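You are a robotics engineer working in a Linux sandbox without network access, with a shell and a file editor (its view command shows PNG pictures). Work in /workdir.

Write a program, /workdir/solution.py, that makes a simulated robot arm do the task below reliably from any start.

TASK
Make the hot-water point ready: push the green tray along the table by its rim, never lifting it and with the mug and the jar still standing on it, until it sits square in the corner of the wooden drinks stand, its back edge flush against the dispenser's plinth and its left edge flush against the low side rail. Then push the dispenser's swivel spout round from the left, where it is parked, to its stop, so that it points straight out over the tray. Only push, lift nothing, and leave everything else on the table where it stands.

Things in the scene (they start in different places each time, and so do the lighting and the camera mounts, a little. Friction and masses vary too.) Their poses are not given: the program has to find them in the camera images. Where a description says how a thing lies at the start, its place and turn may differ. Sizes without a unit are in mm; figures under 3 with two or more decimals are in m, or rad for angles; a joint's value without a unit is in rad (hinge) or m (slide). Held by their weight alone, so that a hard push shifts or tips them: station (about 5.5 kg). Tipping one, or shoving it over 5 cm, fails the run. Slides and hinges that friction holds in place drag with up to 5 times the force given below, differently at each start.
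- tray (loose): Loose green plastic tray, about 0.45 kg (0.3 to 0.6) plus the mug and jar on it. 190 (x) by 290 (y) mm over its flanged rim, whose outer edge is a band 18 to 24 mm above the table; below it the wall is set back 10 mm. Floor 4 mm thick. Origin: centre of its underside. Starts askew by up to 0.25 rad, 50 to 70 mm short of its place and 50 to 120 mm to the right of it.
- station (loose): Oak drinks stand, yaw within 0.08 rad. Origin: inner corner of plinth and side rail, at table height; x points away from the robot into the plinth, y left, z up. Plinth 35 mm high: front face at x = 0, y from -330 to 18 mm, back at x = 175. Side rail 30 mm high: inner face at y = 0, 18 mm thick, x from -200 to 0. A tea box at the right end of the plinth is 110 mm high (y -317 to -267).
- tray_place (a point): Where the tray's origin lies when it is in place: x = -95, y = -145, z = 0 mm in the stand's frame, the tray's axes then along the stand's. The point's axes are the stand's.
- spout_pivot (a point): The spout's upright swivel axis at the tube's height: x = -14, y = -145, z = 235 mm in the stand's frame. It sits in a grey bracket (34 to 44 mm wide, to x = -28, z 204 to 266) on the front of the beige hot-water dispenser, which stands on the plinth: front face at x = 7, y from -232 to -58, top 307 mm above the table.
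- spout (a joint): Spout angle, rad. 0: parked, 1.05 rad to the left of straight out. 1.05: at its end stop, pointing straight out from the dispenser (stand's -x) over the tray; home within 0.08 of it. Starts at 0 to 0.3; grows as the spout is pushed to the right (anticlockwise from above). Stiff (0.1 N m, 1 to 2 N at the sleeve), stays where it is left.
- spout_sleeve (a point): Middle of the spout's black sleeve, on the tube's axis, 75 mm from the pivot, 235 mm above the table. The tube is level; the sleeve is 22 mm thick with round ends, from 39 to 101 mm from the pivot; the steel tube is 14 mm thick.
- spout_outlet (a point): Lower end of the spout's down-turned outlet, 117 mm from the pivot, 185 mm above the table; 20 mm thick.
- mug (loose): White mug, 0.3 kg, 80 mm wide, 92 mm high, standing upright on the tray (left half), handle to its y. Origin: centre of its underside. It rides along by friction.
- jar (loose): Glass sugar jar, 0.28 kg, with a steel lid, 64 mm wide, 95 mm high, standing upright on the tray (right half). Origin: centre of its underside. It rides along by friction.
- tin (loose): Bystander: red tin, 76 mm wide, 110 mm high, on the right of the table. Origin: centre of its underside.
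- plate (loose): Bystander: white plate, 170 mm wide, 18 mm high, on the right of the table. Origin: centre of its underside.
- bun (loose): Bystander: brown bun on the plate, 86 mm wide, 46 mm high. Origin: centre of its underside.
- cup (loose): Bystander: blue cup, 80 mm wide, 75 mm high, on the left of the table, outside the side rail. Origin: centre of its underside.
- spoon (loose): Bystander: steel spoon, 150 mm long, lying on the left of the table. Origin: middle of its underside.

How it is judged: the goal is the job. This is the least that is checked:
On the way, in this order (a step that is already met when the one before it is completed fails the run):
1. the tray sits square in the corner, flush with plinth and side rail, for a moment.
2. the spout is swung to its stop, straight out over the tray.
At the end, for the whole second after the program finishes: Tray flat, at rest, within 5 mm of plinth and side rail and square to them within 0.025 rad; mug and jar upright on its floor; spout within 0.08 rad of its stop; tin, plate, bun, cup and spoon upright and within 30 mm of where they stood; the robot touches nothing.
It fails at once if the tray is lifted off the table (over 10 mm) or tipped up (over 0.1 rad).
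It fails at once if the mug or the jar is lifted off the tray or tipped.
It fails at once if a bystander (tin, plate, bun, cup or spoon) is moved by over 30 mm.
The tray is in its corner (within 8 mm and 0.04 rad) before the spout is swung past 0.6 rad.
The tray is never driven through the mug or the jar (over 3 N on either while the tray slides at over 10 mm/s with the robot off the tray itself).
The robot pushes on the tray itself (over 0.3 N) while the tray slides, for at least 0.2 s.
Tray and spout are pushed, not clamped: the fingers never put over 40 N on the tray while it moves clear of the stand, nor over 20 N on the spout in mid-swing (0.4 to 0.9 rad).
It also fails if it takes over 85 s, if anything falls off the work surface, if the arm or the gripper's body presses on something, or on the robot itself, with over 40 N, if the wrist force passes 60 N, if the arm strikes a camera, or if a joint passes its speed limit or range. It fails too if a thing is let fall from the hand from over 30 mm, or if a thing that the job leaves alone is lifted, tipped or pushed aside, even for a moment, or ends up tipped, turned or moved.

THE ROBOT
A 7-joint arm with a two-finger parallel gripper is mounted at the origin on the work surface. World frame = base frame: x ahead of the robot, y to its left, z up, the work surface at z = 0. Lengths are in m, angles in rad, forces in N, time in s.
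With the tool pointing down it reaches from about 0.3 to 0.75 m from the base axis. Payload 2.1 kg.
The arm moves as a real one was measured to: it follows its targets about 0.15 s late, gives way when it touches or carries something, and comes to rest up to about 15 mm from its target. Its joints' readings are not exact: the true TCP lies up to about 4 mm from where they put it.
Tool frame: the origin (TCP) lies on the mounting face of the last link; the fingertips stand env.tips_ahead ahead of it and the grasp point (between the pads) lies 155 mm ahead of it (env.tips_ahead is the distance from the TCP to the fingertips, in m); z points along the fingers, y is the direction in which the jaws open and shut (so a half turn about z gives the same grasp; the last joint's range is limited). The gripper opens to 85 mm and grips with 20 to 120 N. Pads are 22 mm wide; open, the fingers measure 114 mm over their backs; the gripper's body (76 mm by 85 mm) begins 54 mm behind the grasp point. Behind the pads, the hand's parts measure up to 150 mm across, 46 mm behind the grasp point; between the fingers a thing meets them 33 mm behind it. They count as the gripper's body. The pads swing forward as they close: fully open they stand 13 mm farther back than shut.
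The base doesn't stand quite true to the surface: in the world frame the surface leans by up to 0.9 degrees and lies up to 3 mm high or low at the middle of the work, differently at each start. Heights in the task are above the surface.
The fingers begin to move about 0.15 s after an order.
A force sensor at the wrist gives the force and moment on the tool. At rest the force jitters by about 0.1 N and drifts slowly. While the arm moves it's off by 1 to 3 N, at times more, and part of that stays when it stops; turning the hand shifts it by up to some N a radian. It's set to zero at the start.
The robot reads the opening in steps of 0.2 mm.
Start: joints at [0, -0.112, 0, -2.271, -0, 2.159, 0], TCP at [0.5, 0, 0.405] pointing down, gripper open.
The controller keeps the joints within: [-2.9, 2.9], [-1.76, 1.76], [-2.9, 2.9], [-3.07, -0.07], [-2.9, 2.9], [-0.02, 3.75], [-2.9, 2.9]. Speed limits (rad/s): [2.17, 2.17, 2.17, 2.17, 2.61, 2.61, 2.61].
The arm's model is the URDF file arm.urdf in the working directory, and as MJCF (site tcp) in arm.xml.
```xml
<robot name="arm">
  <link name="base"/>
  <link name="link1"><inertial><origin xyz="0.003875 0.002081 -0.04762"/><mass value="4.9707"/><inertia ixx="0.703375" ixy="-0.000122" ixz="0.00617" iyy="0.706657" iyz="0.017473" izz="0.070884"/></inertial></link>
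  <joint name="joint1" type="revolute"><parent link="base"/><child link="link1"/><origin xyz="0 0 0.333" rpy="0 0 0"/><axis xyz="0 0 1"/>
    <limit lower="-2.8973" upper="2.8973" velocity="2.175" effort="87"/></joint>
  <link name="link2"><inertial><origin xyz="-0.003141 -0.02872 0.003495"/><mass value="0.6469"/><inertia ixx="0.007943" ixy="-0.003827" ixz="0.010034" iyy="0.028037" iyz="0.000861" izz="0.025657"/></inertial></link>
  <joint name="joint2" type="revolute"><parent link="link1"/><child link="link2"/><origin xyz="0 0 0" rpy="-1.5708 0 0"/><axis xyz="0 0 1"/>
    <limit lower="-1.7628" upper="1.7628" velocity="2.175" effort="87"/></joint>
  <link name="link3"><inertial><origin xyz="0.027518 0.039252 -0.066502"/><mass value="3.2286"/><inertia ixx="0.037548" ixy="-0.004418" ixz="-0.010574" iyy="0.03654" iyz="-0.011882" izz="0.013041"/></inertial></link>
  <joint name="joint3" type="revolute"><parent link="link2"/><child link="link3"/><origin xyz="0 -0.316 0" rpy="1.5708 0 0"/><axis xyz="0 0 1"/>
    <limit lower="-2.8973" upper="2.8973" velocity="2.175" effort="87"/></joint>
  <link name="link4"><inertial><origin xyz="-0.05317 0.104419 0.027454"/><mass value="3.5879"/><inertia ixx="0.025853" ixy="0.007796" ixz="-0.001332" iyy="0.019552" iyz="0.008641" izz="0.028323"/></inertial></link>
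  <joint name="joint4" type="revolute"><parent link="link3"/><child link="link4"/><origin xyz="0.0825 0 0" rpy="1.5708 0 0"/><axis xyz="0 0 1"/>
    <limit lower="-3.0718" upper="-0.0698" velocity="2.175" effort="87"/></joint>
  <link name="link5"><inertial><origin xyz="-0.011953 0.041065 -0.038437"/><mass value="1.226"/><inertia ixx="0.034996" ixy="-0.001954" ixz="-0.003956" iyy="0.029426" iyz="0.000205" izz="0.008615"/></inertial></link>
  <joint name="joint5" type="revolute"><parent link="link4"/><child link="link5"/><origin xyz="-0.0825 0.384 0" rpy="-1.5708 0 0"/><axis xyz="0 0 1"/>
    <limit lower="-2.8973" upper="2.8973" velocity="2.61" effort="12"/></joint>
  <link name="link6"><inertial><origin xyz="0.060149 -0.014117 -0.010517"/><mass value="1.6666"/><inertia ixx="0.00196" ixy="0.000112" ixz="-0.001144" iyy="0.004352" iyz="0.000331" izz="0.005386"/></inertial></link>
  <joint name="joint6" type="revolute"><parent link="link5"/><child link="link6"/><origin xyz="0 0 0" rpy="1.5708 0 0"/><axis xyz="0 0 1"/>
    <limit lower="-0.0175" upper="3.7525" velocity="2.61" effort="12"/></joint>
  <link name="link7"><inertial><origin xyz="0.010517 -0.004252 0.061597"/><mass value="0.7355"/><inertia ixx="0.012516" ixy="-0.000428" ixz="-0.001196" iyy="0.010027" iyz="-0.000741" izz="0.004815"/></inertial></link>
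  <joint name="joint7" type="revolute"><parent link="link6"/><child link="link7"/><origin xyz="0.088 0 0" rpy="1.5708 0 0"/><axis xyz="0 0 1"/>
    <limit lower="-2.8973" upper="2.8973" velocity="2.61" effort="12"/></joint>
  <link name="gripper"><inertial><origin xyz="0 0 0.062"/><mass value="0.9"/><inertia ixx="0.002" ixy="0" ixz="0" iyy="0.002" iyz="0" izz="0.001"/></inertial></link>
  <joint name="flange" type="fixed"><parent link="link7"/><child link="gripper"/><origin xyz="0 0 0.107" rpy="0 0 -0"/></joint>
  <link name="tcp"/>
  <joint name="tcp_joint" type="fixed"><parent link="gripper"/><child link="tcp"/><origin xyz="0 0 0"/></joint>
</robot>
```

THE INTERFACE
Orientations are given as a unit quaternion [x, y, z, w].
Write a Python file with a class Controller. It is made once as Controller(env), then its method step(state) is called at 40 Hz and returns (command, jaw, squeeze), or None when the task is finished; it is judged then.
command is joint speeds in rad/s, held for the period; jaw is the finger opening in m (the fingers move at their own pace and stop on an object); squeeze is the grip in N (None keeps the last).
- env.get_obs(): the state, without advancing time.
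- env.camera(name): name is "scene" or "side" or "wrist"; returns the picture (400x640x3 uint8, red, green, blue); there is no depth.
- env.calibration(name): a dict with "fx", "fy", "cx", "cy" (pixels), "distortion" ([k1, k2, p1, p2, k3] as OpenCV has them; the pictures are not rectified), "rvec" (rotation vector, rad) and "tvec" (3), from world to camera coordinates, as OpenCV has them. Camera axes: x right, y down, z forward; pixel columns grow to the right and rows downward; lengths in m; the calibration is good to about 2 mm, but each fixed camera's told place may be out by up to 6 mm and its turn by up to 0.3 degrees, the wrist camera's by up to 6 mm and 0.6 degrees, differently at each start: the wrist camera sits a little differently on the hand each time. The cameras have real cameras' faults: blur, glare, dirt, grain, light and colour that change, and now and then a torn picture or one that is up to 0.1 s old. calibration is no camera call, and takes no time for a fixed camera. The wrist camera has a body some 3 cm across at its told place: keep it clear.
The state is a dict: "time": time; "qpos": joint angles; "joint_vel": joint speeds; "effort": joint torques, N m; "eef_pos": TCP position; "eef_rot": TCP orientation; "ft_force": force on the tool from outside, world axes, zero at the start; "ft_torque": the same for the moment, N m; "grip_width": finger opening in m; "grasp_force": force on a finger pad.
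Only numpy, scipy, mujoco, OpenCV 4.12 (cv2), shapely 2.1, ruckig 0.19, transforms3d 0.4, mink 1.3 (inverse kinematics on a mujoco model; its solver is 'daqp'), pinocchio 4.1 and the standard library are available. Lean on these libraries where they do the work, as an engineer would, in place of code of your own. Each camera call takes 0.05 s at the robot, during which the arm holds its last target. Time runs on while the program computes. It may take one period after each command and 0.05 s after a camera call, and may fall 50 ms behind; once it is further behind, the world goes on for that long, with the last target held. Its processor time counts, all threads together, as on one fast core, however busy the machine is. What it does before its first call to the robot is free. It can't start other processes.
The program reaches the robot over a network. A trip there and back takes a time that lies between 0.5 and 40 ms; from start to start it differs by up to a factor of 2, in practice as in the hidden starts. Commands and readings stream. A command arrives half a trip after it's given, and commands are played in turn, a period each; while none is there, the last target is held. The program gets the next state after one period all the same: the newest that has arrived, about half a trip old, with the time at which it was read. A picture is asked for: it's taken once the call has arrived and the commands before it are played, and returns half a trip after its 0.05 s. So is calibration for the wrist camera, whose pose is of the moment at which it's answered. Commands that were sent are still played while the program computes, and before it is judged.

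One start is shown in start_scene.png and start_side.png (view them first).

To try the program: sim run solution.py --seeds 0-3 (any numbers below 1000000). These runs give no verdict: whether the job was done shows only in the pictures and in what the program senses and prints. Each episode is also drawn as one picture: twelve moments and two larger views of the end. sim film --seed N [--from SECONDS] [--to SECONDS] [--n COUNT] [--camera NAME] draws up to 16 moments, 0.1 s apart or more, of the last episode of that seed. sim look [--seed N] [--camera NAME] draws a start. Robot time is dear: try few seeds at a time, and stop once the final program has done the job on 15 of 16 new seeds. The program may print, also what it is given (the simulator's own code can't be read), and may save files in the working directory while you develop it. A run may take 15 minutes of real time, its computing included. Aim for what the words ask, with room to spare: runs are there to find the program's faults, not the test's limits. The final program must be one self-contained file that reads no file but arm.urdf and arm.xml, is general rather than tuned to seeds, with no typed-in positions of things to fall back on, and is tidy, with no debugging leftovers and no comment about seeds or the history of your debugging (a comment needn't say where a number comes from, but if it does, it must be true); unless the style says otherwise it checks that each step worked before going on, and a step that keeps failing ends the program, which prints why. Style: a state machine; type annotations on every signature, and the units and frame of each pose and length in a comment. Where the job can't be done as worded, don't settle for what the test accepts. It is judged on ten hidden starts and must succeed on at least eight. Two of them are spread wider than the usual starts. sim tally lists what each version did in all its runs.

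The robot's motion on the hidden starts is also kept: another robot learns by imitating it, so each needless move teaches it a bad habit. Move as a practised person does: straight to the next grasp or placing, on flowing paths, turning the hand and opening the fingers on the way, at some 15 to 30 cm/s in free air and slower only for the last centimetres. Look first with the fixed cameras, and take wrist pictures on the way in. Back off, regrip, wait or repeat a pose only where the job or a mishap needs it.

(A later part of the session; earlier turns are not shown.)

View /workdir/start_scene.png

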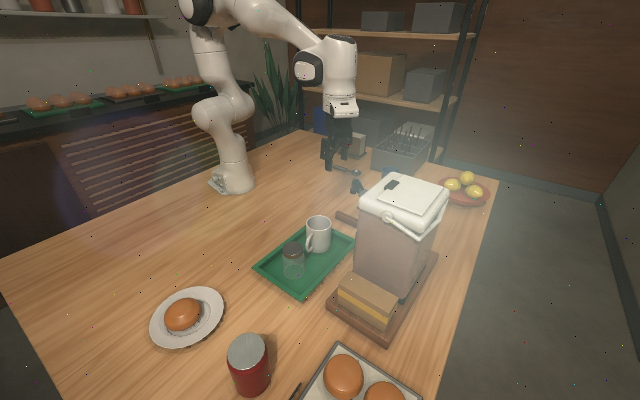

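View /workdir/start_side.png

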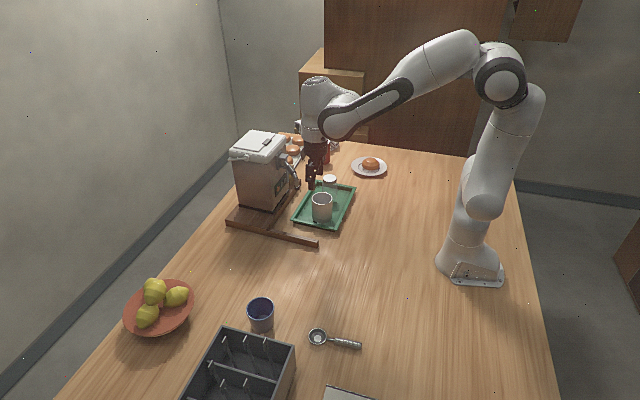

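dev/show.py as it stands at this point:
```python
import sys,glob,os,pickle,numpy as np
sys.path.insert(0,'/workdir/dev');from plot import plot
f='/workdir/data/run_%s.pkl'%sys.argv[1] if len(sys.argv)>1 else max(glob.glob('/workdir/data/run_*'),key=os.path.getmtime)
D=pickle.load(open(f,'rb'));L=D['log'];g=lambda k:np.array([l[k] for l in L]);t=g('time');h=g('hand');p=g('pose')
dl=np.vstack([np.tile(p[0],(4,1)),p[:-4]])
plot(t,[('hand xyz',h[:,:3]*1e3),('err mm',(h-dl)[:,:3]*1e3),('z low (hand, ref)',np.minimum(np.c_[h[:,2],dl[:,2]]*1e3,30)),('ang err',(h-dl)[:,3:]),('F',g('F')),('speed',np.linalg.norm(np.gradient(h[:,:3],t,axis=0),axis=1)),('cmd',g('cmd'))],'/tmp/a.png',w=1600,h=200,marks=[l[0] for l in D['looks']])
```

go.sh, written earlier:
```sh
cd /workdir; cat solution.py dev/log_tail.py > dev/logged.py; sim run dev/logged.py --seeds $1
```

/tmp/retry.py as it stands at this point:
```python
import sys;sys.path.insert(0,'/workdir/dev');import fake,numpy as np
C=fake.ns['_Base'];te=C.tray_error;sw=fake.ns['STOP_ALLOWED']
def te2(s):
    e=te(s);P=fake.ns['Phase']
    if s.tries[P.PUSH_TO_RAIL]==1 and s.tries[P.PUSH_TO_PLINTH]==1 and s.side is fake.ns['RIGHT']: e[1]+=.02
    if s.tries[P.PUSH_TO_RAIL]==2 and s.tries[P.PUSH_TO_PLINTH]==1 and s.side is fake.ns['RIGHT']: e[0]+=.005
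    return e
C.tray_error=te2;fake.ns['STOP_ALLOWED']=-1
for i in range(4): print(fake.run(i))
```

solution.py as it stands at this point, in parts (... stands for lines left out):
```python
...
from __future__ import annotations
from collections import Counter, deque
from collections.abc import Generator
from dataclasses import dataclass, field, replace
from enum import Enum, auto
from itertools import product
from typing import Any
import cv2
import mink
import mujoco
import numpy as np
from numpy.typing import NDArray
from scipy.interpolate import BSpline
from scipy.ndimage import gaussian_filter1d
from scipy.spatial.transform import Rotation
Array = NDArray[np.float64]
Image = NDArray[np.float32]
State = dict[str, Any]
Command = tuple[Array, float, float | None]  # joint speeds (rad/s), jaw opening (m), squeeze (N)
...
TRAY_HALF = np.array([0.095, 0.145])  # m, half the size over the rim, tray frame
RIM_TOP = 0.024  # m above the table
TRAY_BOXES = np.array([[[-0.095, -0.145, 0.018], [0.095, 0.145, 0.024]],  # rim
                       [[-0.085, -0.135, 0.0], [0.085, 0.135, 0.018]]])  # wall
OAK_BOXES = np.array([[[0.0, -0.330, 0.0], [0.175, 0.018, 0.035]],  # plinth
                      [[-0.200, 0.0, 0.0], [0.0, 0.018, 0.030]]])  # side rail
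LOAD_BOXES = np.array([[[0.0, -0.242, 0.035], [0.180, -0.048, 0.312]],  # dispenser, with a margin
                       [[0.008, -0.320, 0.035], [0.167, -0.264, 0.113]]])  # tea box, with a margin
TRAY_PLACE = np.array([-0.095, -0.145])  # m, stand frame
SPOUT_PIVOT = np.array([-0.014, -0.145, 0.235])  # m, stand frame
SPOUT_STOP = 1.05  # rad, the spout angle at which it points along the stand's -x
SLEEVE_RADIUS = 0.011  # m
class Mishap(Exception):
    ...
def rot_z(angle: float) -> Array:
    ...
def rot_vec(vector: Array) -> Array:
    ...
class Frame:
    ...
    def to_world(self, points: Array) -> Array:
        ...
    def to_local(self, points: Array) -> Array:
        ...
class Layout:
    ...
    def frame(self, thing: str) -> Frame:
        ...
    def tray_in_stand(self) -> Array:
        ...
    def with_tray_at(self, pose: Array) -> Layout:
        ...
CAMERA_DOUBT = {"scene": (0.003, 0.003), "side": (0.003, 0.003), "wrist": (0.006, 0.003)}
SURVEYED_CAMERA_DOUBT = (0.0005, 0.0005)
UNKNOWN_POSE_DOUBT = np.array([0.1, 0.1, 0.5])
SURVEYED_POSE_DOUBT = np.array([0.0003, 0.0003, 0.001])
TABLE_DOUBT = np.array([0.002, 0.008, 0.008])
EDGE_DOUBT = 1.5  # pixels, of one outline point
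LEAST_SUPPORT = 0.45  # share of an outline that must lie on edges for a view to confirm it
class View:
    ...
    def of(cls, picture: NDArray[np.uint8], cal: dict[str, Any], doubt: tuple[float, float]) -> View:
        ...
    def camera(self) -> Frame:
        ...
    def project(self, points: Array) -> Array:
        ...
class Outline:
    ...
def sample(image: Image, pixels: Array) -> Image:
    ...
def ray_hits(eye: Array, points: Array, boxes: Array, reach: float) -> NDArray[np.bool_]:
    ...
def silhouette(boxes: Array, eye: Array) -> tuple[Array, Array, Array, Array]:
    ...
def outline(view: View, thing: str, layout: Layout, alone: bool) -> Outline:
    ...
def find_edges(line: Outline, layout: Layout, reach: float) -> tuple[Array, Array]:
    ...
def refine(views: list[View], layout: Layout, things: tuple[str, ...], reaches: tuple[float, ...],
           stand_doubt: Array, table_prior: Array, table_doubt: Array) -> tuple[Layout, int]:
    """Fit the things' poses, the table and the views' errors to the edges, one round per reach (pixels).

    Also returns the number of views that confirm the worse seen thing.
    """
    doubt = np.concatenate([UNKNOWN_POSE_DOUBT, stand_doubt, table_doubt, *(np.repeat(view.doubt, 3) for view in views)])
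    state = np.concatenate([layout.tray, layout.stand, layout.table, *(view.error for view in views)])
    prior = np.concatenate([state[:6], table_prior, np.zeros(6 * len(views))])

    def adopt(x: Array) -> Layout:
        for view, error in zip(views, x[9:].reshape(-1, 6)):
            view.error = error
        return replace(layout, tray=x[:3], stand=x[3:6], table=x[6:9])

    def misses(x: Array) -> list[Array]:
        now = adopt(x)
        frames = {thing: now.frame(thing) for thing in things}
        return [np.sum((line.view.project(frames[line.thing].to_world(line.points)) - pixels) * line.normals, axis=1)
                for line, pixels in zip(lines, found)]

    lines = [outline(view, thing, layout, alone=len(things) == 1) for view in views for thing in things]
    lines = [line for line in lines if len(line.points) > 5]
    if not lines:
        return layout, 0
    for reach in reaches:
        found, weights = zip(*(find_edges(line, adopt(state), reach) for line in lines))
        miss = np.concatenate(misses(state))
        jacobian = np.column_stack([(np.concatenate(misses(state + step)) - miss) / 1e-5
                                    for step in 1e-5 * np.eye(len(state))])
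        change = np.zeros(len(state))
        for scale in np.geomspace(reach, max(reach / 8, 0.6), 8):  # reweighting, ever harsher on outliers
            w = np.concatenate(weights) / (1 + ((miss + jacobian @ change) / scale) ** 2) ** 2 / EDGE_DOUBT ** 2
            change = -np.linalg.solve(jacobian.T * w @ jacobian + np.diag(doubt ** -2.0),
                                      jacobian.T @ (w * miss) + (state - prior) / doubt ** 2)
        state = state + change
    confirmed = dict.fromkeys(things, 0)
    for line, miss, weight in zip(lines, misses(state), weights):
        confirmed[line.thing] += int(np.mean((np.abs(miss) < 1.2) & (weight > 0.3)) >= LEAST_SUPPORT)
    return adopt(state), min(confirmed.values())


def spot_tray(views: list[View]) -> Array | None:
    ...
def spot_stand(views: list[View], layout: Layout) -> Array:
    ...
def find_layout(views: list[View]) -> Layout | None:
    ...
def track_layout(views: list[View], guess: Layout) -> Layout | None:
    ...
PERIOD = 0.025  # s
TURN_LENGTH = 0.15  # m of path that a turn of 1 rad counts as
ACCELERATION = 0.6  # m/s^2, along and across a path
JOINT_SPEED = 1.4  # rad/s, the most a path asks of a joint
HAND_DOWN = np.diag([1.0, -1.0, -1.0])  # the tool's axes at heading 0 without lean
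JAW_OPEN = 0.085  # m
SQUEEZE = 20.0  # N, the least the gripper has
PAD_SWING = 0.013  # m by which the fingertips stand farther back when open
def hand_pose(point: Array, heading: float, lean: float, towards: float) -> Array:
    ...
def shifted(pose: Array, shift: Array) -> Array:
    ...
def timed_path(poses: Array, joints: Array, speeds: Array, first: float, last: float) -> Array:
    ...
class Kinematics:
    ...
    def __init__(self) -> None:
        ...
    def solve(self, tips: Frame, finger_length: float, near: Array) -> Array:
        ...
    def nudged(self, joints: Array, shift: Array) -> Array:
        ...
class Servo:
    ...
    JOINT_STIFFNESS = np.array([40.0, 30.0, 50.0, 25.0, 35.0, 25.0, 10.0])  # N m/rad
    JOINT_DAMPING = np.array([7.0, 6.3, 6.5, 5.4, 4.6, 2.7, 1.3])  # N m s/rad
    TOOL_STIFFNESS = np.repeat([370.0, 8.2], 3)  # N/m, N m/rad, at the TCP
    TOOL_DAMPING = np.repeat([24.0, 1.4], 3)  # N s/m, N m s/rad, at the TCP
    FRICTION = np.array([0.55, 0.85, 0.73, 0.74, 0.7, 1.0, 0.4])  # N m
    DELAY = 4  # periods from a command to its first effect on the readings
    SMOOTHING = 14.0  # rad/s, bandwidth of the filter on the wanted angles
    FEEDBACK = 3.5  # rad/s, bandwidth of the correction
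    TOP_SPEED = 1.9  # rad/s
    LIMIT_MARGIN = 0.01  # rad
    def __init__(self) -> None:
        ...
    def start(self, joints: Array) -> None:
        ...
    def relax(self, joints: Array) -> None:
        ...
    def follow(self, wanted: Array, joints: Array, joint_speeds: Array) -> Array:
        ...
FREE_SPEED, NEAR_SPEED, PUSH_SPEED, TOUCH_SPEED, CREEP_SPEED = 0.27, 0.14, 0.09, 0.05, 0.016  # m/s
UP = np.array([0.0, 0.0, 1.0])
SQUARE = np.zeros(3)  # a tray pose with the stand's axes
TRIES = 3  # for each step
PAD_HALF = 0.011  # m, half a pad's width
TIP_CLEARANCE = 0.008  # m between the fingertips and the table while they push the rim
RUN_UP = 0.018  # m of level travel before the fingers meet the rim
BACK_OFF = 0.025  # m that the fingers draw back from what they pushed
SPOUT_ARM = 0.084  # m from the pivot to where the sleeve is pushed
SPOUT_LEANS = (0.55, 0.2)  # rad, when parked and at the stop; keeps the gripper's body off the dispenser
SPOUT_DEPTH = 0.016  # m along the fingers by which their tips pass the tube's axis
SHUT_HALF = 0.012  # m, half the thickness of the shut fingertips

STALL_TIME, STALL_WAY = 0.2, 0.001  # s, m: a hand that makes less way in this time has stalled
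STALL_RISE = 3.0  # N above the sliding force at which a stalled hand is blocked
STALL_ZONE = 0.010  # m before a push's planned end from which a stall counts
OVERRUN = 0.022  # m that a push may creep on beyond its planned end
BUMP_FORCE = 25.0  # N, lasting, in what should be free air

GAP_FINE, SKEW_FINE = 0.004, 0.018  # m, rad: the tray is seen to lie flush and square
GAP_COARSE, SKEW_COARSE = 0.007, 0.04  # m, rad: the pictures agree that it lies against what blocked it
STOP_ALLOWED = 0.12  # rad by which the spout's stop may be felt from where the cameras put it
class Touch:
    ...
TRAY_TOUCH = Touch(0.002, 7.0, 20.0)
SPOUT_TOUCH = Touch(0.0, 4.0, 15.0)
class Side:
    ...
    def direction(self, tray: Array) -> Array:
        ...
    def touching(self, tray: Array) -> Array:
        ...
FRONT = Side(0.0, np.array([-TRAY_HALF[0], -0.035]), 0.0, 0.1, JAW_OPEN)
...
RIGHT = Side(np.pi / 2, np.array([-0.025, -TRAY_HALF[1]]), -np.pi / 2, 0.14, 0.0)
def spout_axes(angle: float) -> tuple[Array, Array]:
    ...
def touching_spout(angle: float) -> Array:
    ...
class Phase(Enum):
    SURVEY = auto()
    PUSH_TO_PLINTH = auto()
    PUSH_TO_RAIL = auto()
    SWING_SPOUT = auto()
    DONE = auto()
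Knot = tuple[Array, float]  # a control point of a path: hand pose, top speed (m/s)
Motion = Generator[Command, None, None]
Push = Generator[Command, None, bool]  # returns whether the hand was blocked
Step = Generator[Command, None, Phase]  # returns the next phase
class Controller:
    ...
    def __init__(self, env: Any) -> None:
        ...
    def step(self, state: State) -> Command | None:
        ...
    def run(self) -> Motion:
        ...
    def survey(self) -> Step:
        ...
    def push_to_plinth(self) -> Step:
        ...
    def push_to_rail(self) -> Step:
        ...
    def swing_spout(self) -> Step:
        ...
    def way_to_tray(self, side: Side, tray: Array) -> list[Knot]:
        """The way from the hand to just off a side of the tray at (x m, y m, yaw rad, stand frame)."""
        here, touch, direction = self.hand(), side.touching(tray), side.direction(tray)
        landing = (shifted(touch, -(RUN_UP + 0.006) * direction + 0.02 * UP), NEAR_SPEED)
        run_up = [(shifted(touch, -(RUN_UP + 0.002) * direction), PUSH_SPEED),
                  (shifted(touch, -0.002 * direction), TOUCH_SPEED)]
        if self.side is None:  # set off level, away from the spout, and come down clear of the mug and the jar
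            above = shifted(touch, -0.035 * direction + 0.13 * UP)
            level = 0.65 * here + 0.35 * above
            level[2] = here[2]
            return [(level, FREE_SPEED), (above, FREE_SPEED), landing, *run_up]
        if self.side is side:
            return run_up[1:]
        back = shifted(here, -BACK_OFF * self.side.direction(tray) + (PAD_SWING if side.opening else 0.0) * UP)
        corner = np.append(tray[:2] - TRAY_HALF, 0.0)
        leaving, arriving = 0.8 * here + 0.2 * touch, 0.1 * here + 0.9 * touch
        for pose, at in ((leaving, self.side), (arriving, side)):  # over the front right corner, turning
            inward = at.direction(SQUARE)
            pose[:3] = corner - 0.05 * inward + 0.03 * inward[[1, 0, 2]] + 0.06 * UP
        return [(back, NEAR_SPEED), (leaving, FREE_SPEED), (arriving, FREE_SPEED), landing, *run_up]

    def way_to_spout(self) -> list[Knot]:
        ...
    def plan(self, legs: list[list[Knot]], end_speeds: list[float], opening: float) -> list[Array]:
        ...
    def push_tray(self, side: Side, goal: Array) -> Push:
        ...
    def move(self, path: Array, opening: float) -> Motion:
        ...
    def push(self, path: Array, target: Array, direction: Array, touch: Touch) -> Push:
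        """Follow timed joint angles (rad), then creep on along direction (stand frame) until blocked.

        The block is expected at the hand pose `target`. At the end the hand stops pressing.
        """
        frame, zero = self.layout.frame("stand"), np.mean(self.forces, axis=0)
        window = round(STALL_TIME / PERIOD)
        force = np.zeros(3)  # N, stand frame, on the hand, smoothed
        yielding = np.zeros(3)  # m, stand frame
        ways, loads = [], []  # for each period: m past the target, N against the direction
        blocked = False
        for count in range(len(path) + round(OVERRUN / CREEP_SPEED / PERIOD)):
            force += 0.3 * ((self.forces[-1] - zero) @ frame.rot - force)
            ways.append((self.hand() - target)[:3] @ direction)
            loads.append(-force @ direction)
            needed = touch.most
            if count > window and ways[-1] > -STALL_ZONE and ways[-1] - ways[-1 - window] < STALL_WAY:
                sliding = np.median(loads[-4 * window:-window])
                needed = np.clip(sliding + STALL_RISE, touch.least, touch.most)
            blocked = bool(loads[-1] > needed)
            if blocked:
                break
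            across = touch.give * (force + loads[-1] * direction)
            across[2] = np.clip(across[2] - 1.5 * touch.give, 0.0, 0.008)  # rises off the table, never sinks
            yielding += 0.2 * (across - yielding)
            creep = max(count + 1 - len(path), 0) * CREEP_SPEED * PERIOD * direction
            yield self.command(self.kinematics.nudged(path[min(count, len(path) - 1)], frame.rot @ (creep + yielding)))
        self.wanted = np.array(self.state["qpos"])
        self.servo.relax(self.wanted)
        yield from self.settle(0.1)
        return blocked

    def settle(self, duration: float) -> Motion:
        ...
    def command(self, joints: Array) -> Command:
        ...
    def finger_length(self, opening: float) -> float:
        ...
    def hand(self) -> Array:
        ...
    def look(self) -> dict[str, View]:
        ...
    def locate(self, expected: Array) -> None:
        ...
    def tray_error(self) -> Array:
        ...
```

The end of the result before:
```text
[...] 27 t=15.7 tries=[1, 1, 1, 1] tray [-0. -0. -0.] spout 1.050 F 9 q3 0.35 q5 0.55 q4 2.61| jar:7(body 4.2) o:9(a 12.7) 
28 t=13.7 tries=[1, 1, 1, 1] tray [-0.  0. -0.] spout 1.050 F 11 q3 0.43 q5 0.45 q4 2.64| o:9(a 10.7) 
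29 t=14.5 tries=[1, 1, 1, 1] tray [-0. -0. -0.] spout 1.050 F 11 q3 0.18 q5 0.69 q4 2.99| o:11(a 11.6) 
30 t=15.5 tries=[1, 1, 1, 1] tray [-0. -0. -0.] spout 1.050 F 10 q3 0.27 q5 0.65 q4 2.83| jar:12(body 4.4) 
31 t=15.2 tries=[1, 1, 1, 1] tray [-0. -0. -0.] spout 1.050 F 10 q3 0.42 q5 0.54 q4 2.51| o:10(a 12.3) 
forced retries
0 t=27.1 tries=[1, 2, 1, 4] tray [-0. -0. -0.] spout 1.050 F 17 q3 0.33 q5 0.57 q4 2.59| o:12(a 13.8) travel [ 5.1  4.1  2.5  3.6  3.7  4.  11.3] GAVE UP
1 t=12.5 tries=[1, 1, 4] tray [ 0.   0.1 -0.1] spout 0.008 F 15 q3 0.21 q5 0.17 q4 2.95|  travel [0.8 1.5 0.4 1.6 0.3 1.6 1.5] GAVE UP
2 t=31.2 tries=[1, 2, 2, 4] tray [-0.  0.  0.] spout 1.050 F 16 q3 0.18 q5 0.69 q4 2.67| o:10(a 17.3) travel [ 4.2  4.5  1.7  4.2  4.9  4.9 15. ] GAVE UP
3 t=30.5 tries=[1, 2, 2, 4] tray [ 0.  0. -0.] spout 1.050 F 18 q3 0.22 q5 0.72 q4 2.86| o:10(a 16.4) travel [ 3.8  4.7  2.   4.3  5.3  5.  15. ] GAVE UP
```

```bash
cd /workdir; sed -i 's/for i in range(4): print(fake.run(i))/for i in map(int,sys.argv[1:]): print(fake.run(i))/' /tmp/retry.py; python /tmp/retry.py 1; python dev/show.py 0
```

View /tmp/a.png

```text
1 t=12.5 tries=[1, 1, 4] tray [ 0.   0.1 -0.1] spout 0.008 F 15 q3 0.21 q5 0.17 q4 2.95|  travel [0.8 1.5 0.4 1.6 0.3 1.6 1.5] GAVE UP
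```

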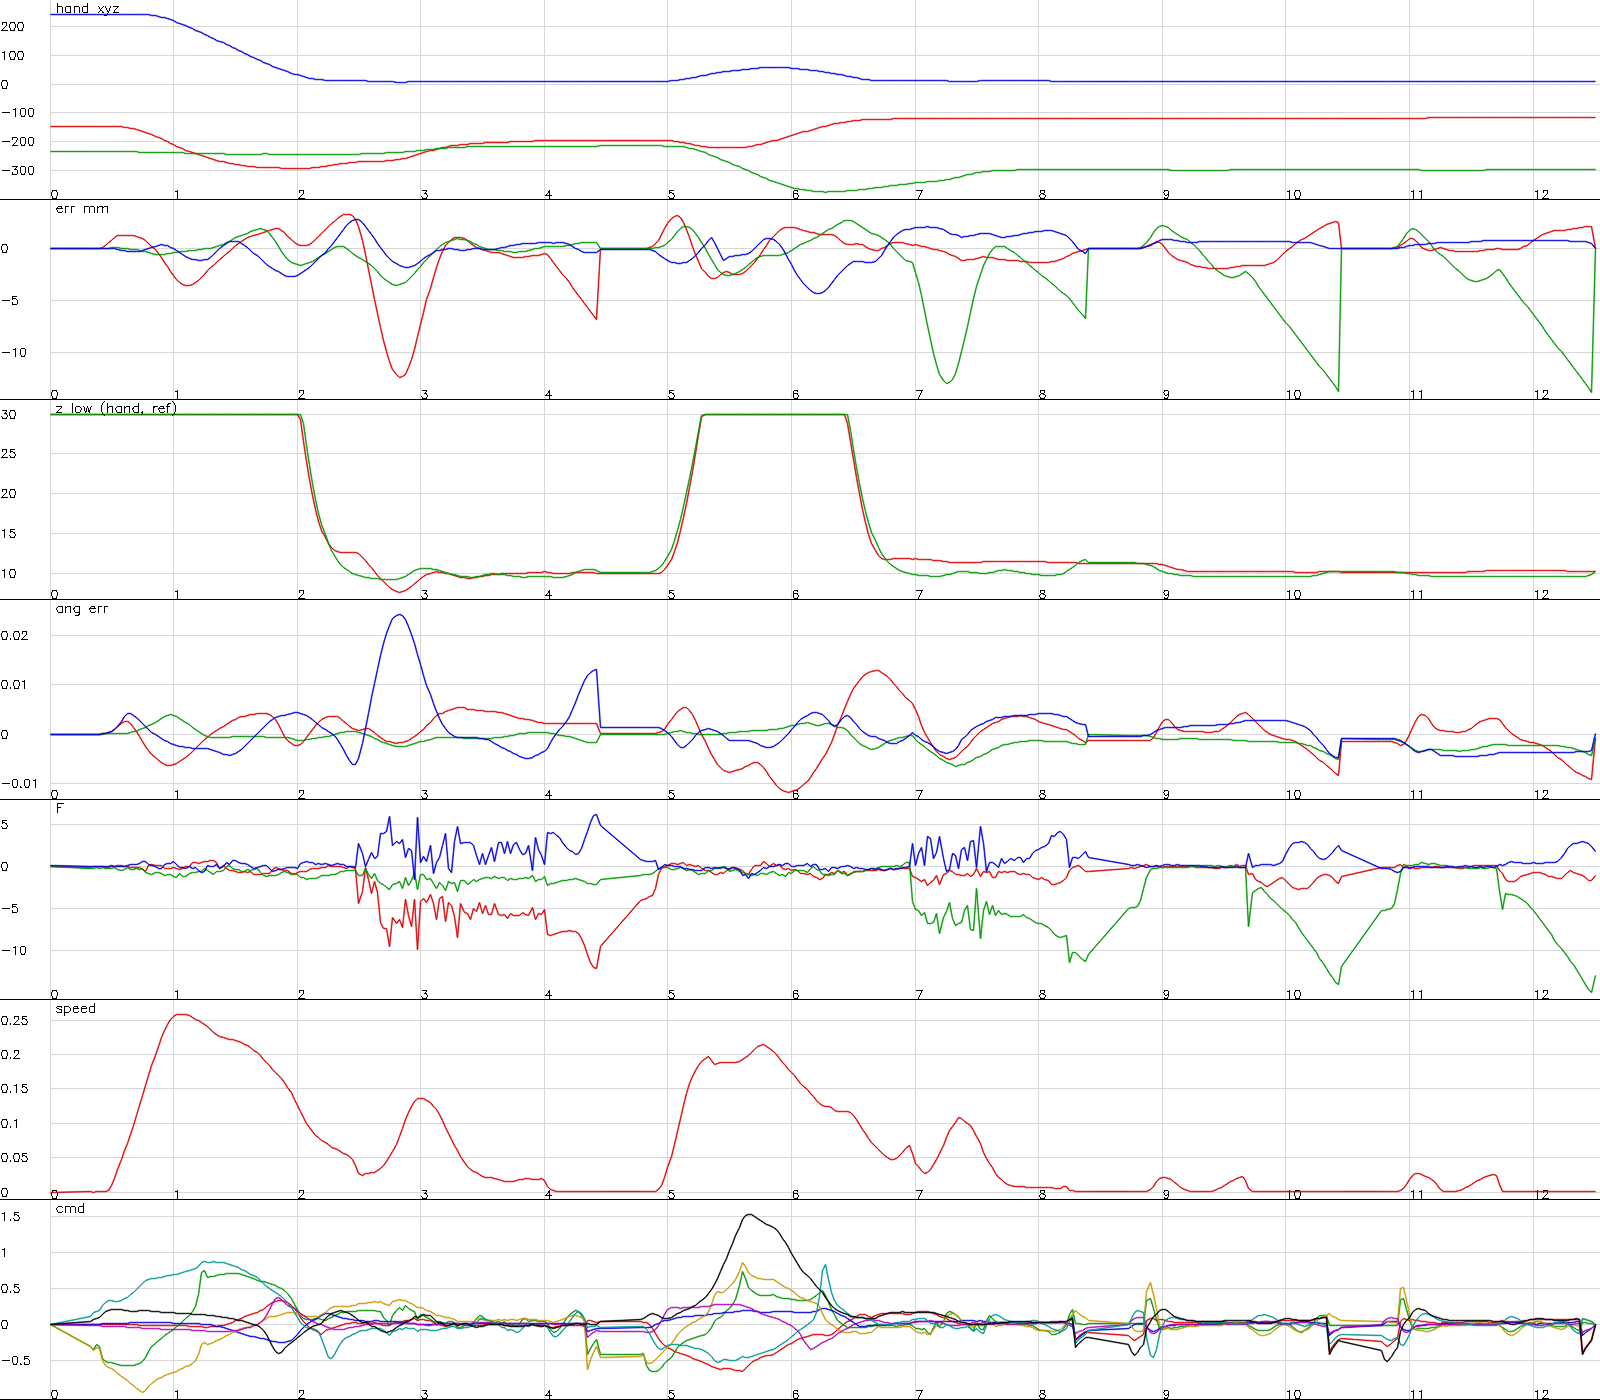

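```bash
cd /workdir; python - <<'E'
s=open('solution.py').read()
def rep(a,b):
    global s
    assert a in s,a
    s=s.replace(a,b)
rep('''        if self.side is side:
            return run_up[1:]
        back = shifted(here, -BACK_OFF * self.side.direction(tray) + (PAD_SWING if side.opening else 0.0) * UP)
''','''        back = shifted(here, -BACK_OFF * self.side.direction(tray))
        if self.side is side:  # let go first, as the force is zeroed during the run-up
            return [(back, NEAR_SPEED), *run_up]
        if side.opening > self.jaw:  # the fingers are still shut, and so longer than planned
            back = shifted(back, PAD_SWING * UP)
''')
rep("STALL_ZONE = 0.010  # m before a push's planned end from which a stall counts","STALL_ZONES = (0.002, 0.010)  # m short of the target from which a stall counts: on the path, creeping on")
rep('''            needed = touch.most
            if count > window and ways[-1] > -STALL_ZONE and''','''            needed, zone = touch.most, STALL_ZONES[count > len(path)]
            if count > window and ways[-1] > -zone and''')
rep('''    doubt = np.concatenate([UNKNOWN_POSE_DOUBT, stand_doubt, table_doubt, *(np.repeat(view.doubt, 3) for view in views)])
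''','''    camera_doubts = [np.repeat(view.doubt, 3) for view in views]
    doubt = np.concatenate([UNKNOWN_POSE_DOUBT, stand_doubt, table_doubt, *camera_doubts])
''')
open('solution.py','w').write(s)
E
python /tmp/retry.py 1 0 | sed 's/travel.*\]//'; python dev/fake.py 0-47 | sed 's/travel.*//' | awk '{print $3,$4,$5,$6}' | sort | uniq -c; mkdir -p data/old; mv data/run_* data/old; sh dev/go.sh 10-13; python dev/audit.py 4
```

View /tmp/c.png

```text
1 t=29.9 tries=[1, 2, 2, 4] tray [ 0.  0. -0.] spout 1.050 F 14 q3 0.34 q5 0.52 q4 2.95| o:8(a 18.9)  GAVE UP
0 t=27.2 tries=[1, 2, 1, 4] tray [-0.  0. -0.] spout 1.050 F 12 q3 0.33 q5 0.57 q4 2.59| o:12(a 13.9)  GAVE UP
     46 tries=[1, 1, 1, 1]
      2 tries=[1, 2, 1, 1]
seed 10: ran (15.37 s, 0.12 s of it while the program computed)
  peaks (forces smoothed over 0.04 s; joint_speed as a share of its limit): {'wrist_N': 11.34, 'joint_speed': 0.55}
  printed:
    Tray: -0.7 mm short, 38.2 mm from the rail, -0.000 rad askew.
    Tray: -0.3 mm short, 1.1 mm from the rail, -0.002 rad askew.
    Spout: the hand met a stop at 1.06 rad.
    Done: the tray is in its corner and the spout at its stop.
    /workdir/data/run_4176068.pkl
seed 11: ran (15.97 s, 0.07 s of it while the program computed)
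  peaks (forces smoothed over 0.04 s; joint_speed as a share of its limit): {'wrist_N': 11.37, 'joint_speed': 0.55}
  printed:
    Tray: -0.6 mm short, 95.9 mm from the rail, 0.001 rad askew.
    Tray: -1.2 mm short, 0.0 mm from the rail, -0.001 rad askew.
    Spout: the hand met a stop at 1.05 rad.
    Done: the tray is in its corner and the spout at its stop.
    /workdir/data/run_3610641.pkl
seed 12: ran (15.32 s, 0.09 s of it while the program computed)
  peaks (forces smoothed over 0.04 s; joint_speed as a share of its limit): {'wrist_N': 12.11, 'joint_speed': 0.54}
  printed:
    Tray: 0.5 mm short, 38.7 mm from the rail, -0.001 rad askew.
    Tray: 1.4 mm short, -0.2 mm from the rail, -0.009 rad askew.
    Spout: the hand met a stop at 1.08 rad.
    Done: the tray is in its corner and the spout at its stop.
    /workdir/data/run_3816152.pkl
seed 13: ran (15.21 s, 0.1 s of it while the program computed)
  peaks (forces smoothed over 0.04 s; joint_speed as a share of its limit): {'wrist_N': 9.53, 'joint_speed': 0.55}
  printed:
    Tray: 0.4 mm short, 41.7 mm from the rail, -0.012 rad askew.
    Tray: 0.4 mm short, 0.3 mm from the rail, -0.008 rad askew.
    Spout: the hand met a stop at 1.06 rad.
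    Done: the tray is in its corner and the spout at its stop.
    /workdir/data/run_3622584.pkl
seed 10 drawn, picture: /workdir/pics/film_20_10.png
seed 11 drawn, picture: /workdir/pics/film_20_11.png
seed 12 drawn, picture: /workdir/pics/film_20_12.png
seed 13 drawn, picture: /workdir/pics/film_20_13.png
4 run
/workdir/data/run_3622584.pkl
0 0.0 rel [-53.1  -77.91 201.52] stand [640.46 228.52 -41.28]
1 4.0 rel [  0.24 -40.14  -7.  ] stand [640.44 228.41 -41.12]
2 7.4 rel [-0.33 -0.48 -9.31] stand [640.48 228.49 -41.07]
3 13.7 rel [-0.45  1.69 -6.49] stand [640.48 228.49 -41.17]
   spout by sight 1.0399999999999994 [1.06 1.02 1.04] Fxy max 9.0 Fz -3.2..4.4 zmin 8.9
/workdir/data/run_4176068.pkl
0 0.0 rel [-68.34 -72.37 -37.86] stand [726.86 108.97 -58.52]
1 4.0 rel [  1.09 -40.45   2.02] stand [726.76 108.95 -58.64]
2 7.5 rel [ 0.37 -1.18 -1.95] stand [726.67 109.03 -58.88]
3 13.8 rel [1.26 1.28 0.19] stand [726.68 108.98 -58.98]
   spout by sight 1.0299999999999994 [1.03 1.05 1.03] Fxy max 11.6 Fz -2.2..4.0 zmin 9.3
/workdir/data/run_3816152.pkl
0 0.0 rel [-68.28 -71.94 193.48] stand [631.64 281.09 -51.47]
1 4.2 rel [ -0.44 -40.64  -0.28] stand [631.45 281.09 -51.64]
2 7.5 rel [-1.34  0.15 -9.25] stand [631.43 281.21 -51.84]
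3 13.8 rel [-0.92  0.6   0.3 ] stand [631.43 281.08 -51.66]
   spout by sight 1.0499999999999994 [1.09 1.03 1.05] Fxy max 12.1 Fz -2.1..5.7 zmin 9.0
/workdir/data/run_3610641.pkl
0 0.0 rel [ -53.14 -114.88  221.77] stand [670.47 151.69 -79.21]
1 3.9 rel [  0.67 -96.24  -0.87] stand [670.29 151.75 -79.52]
2 8.1 rel [ 1.62 -1.04 -2.39] stand [670.21 151.66 -79.39]
3 14.5 rel [ 1.33  0.99 -2.79] stand [670.23 151.68 -79.45]
   spout by sight 1.0299999999999994 [1.07 1.01 1.04] Fxy max 11.3 Fz -3.7..4.2 zmin 8.8
```

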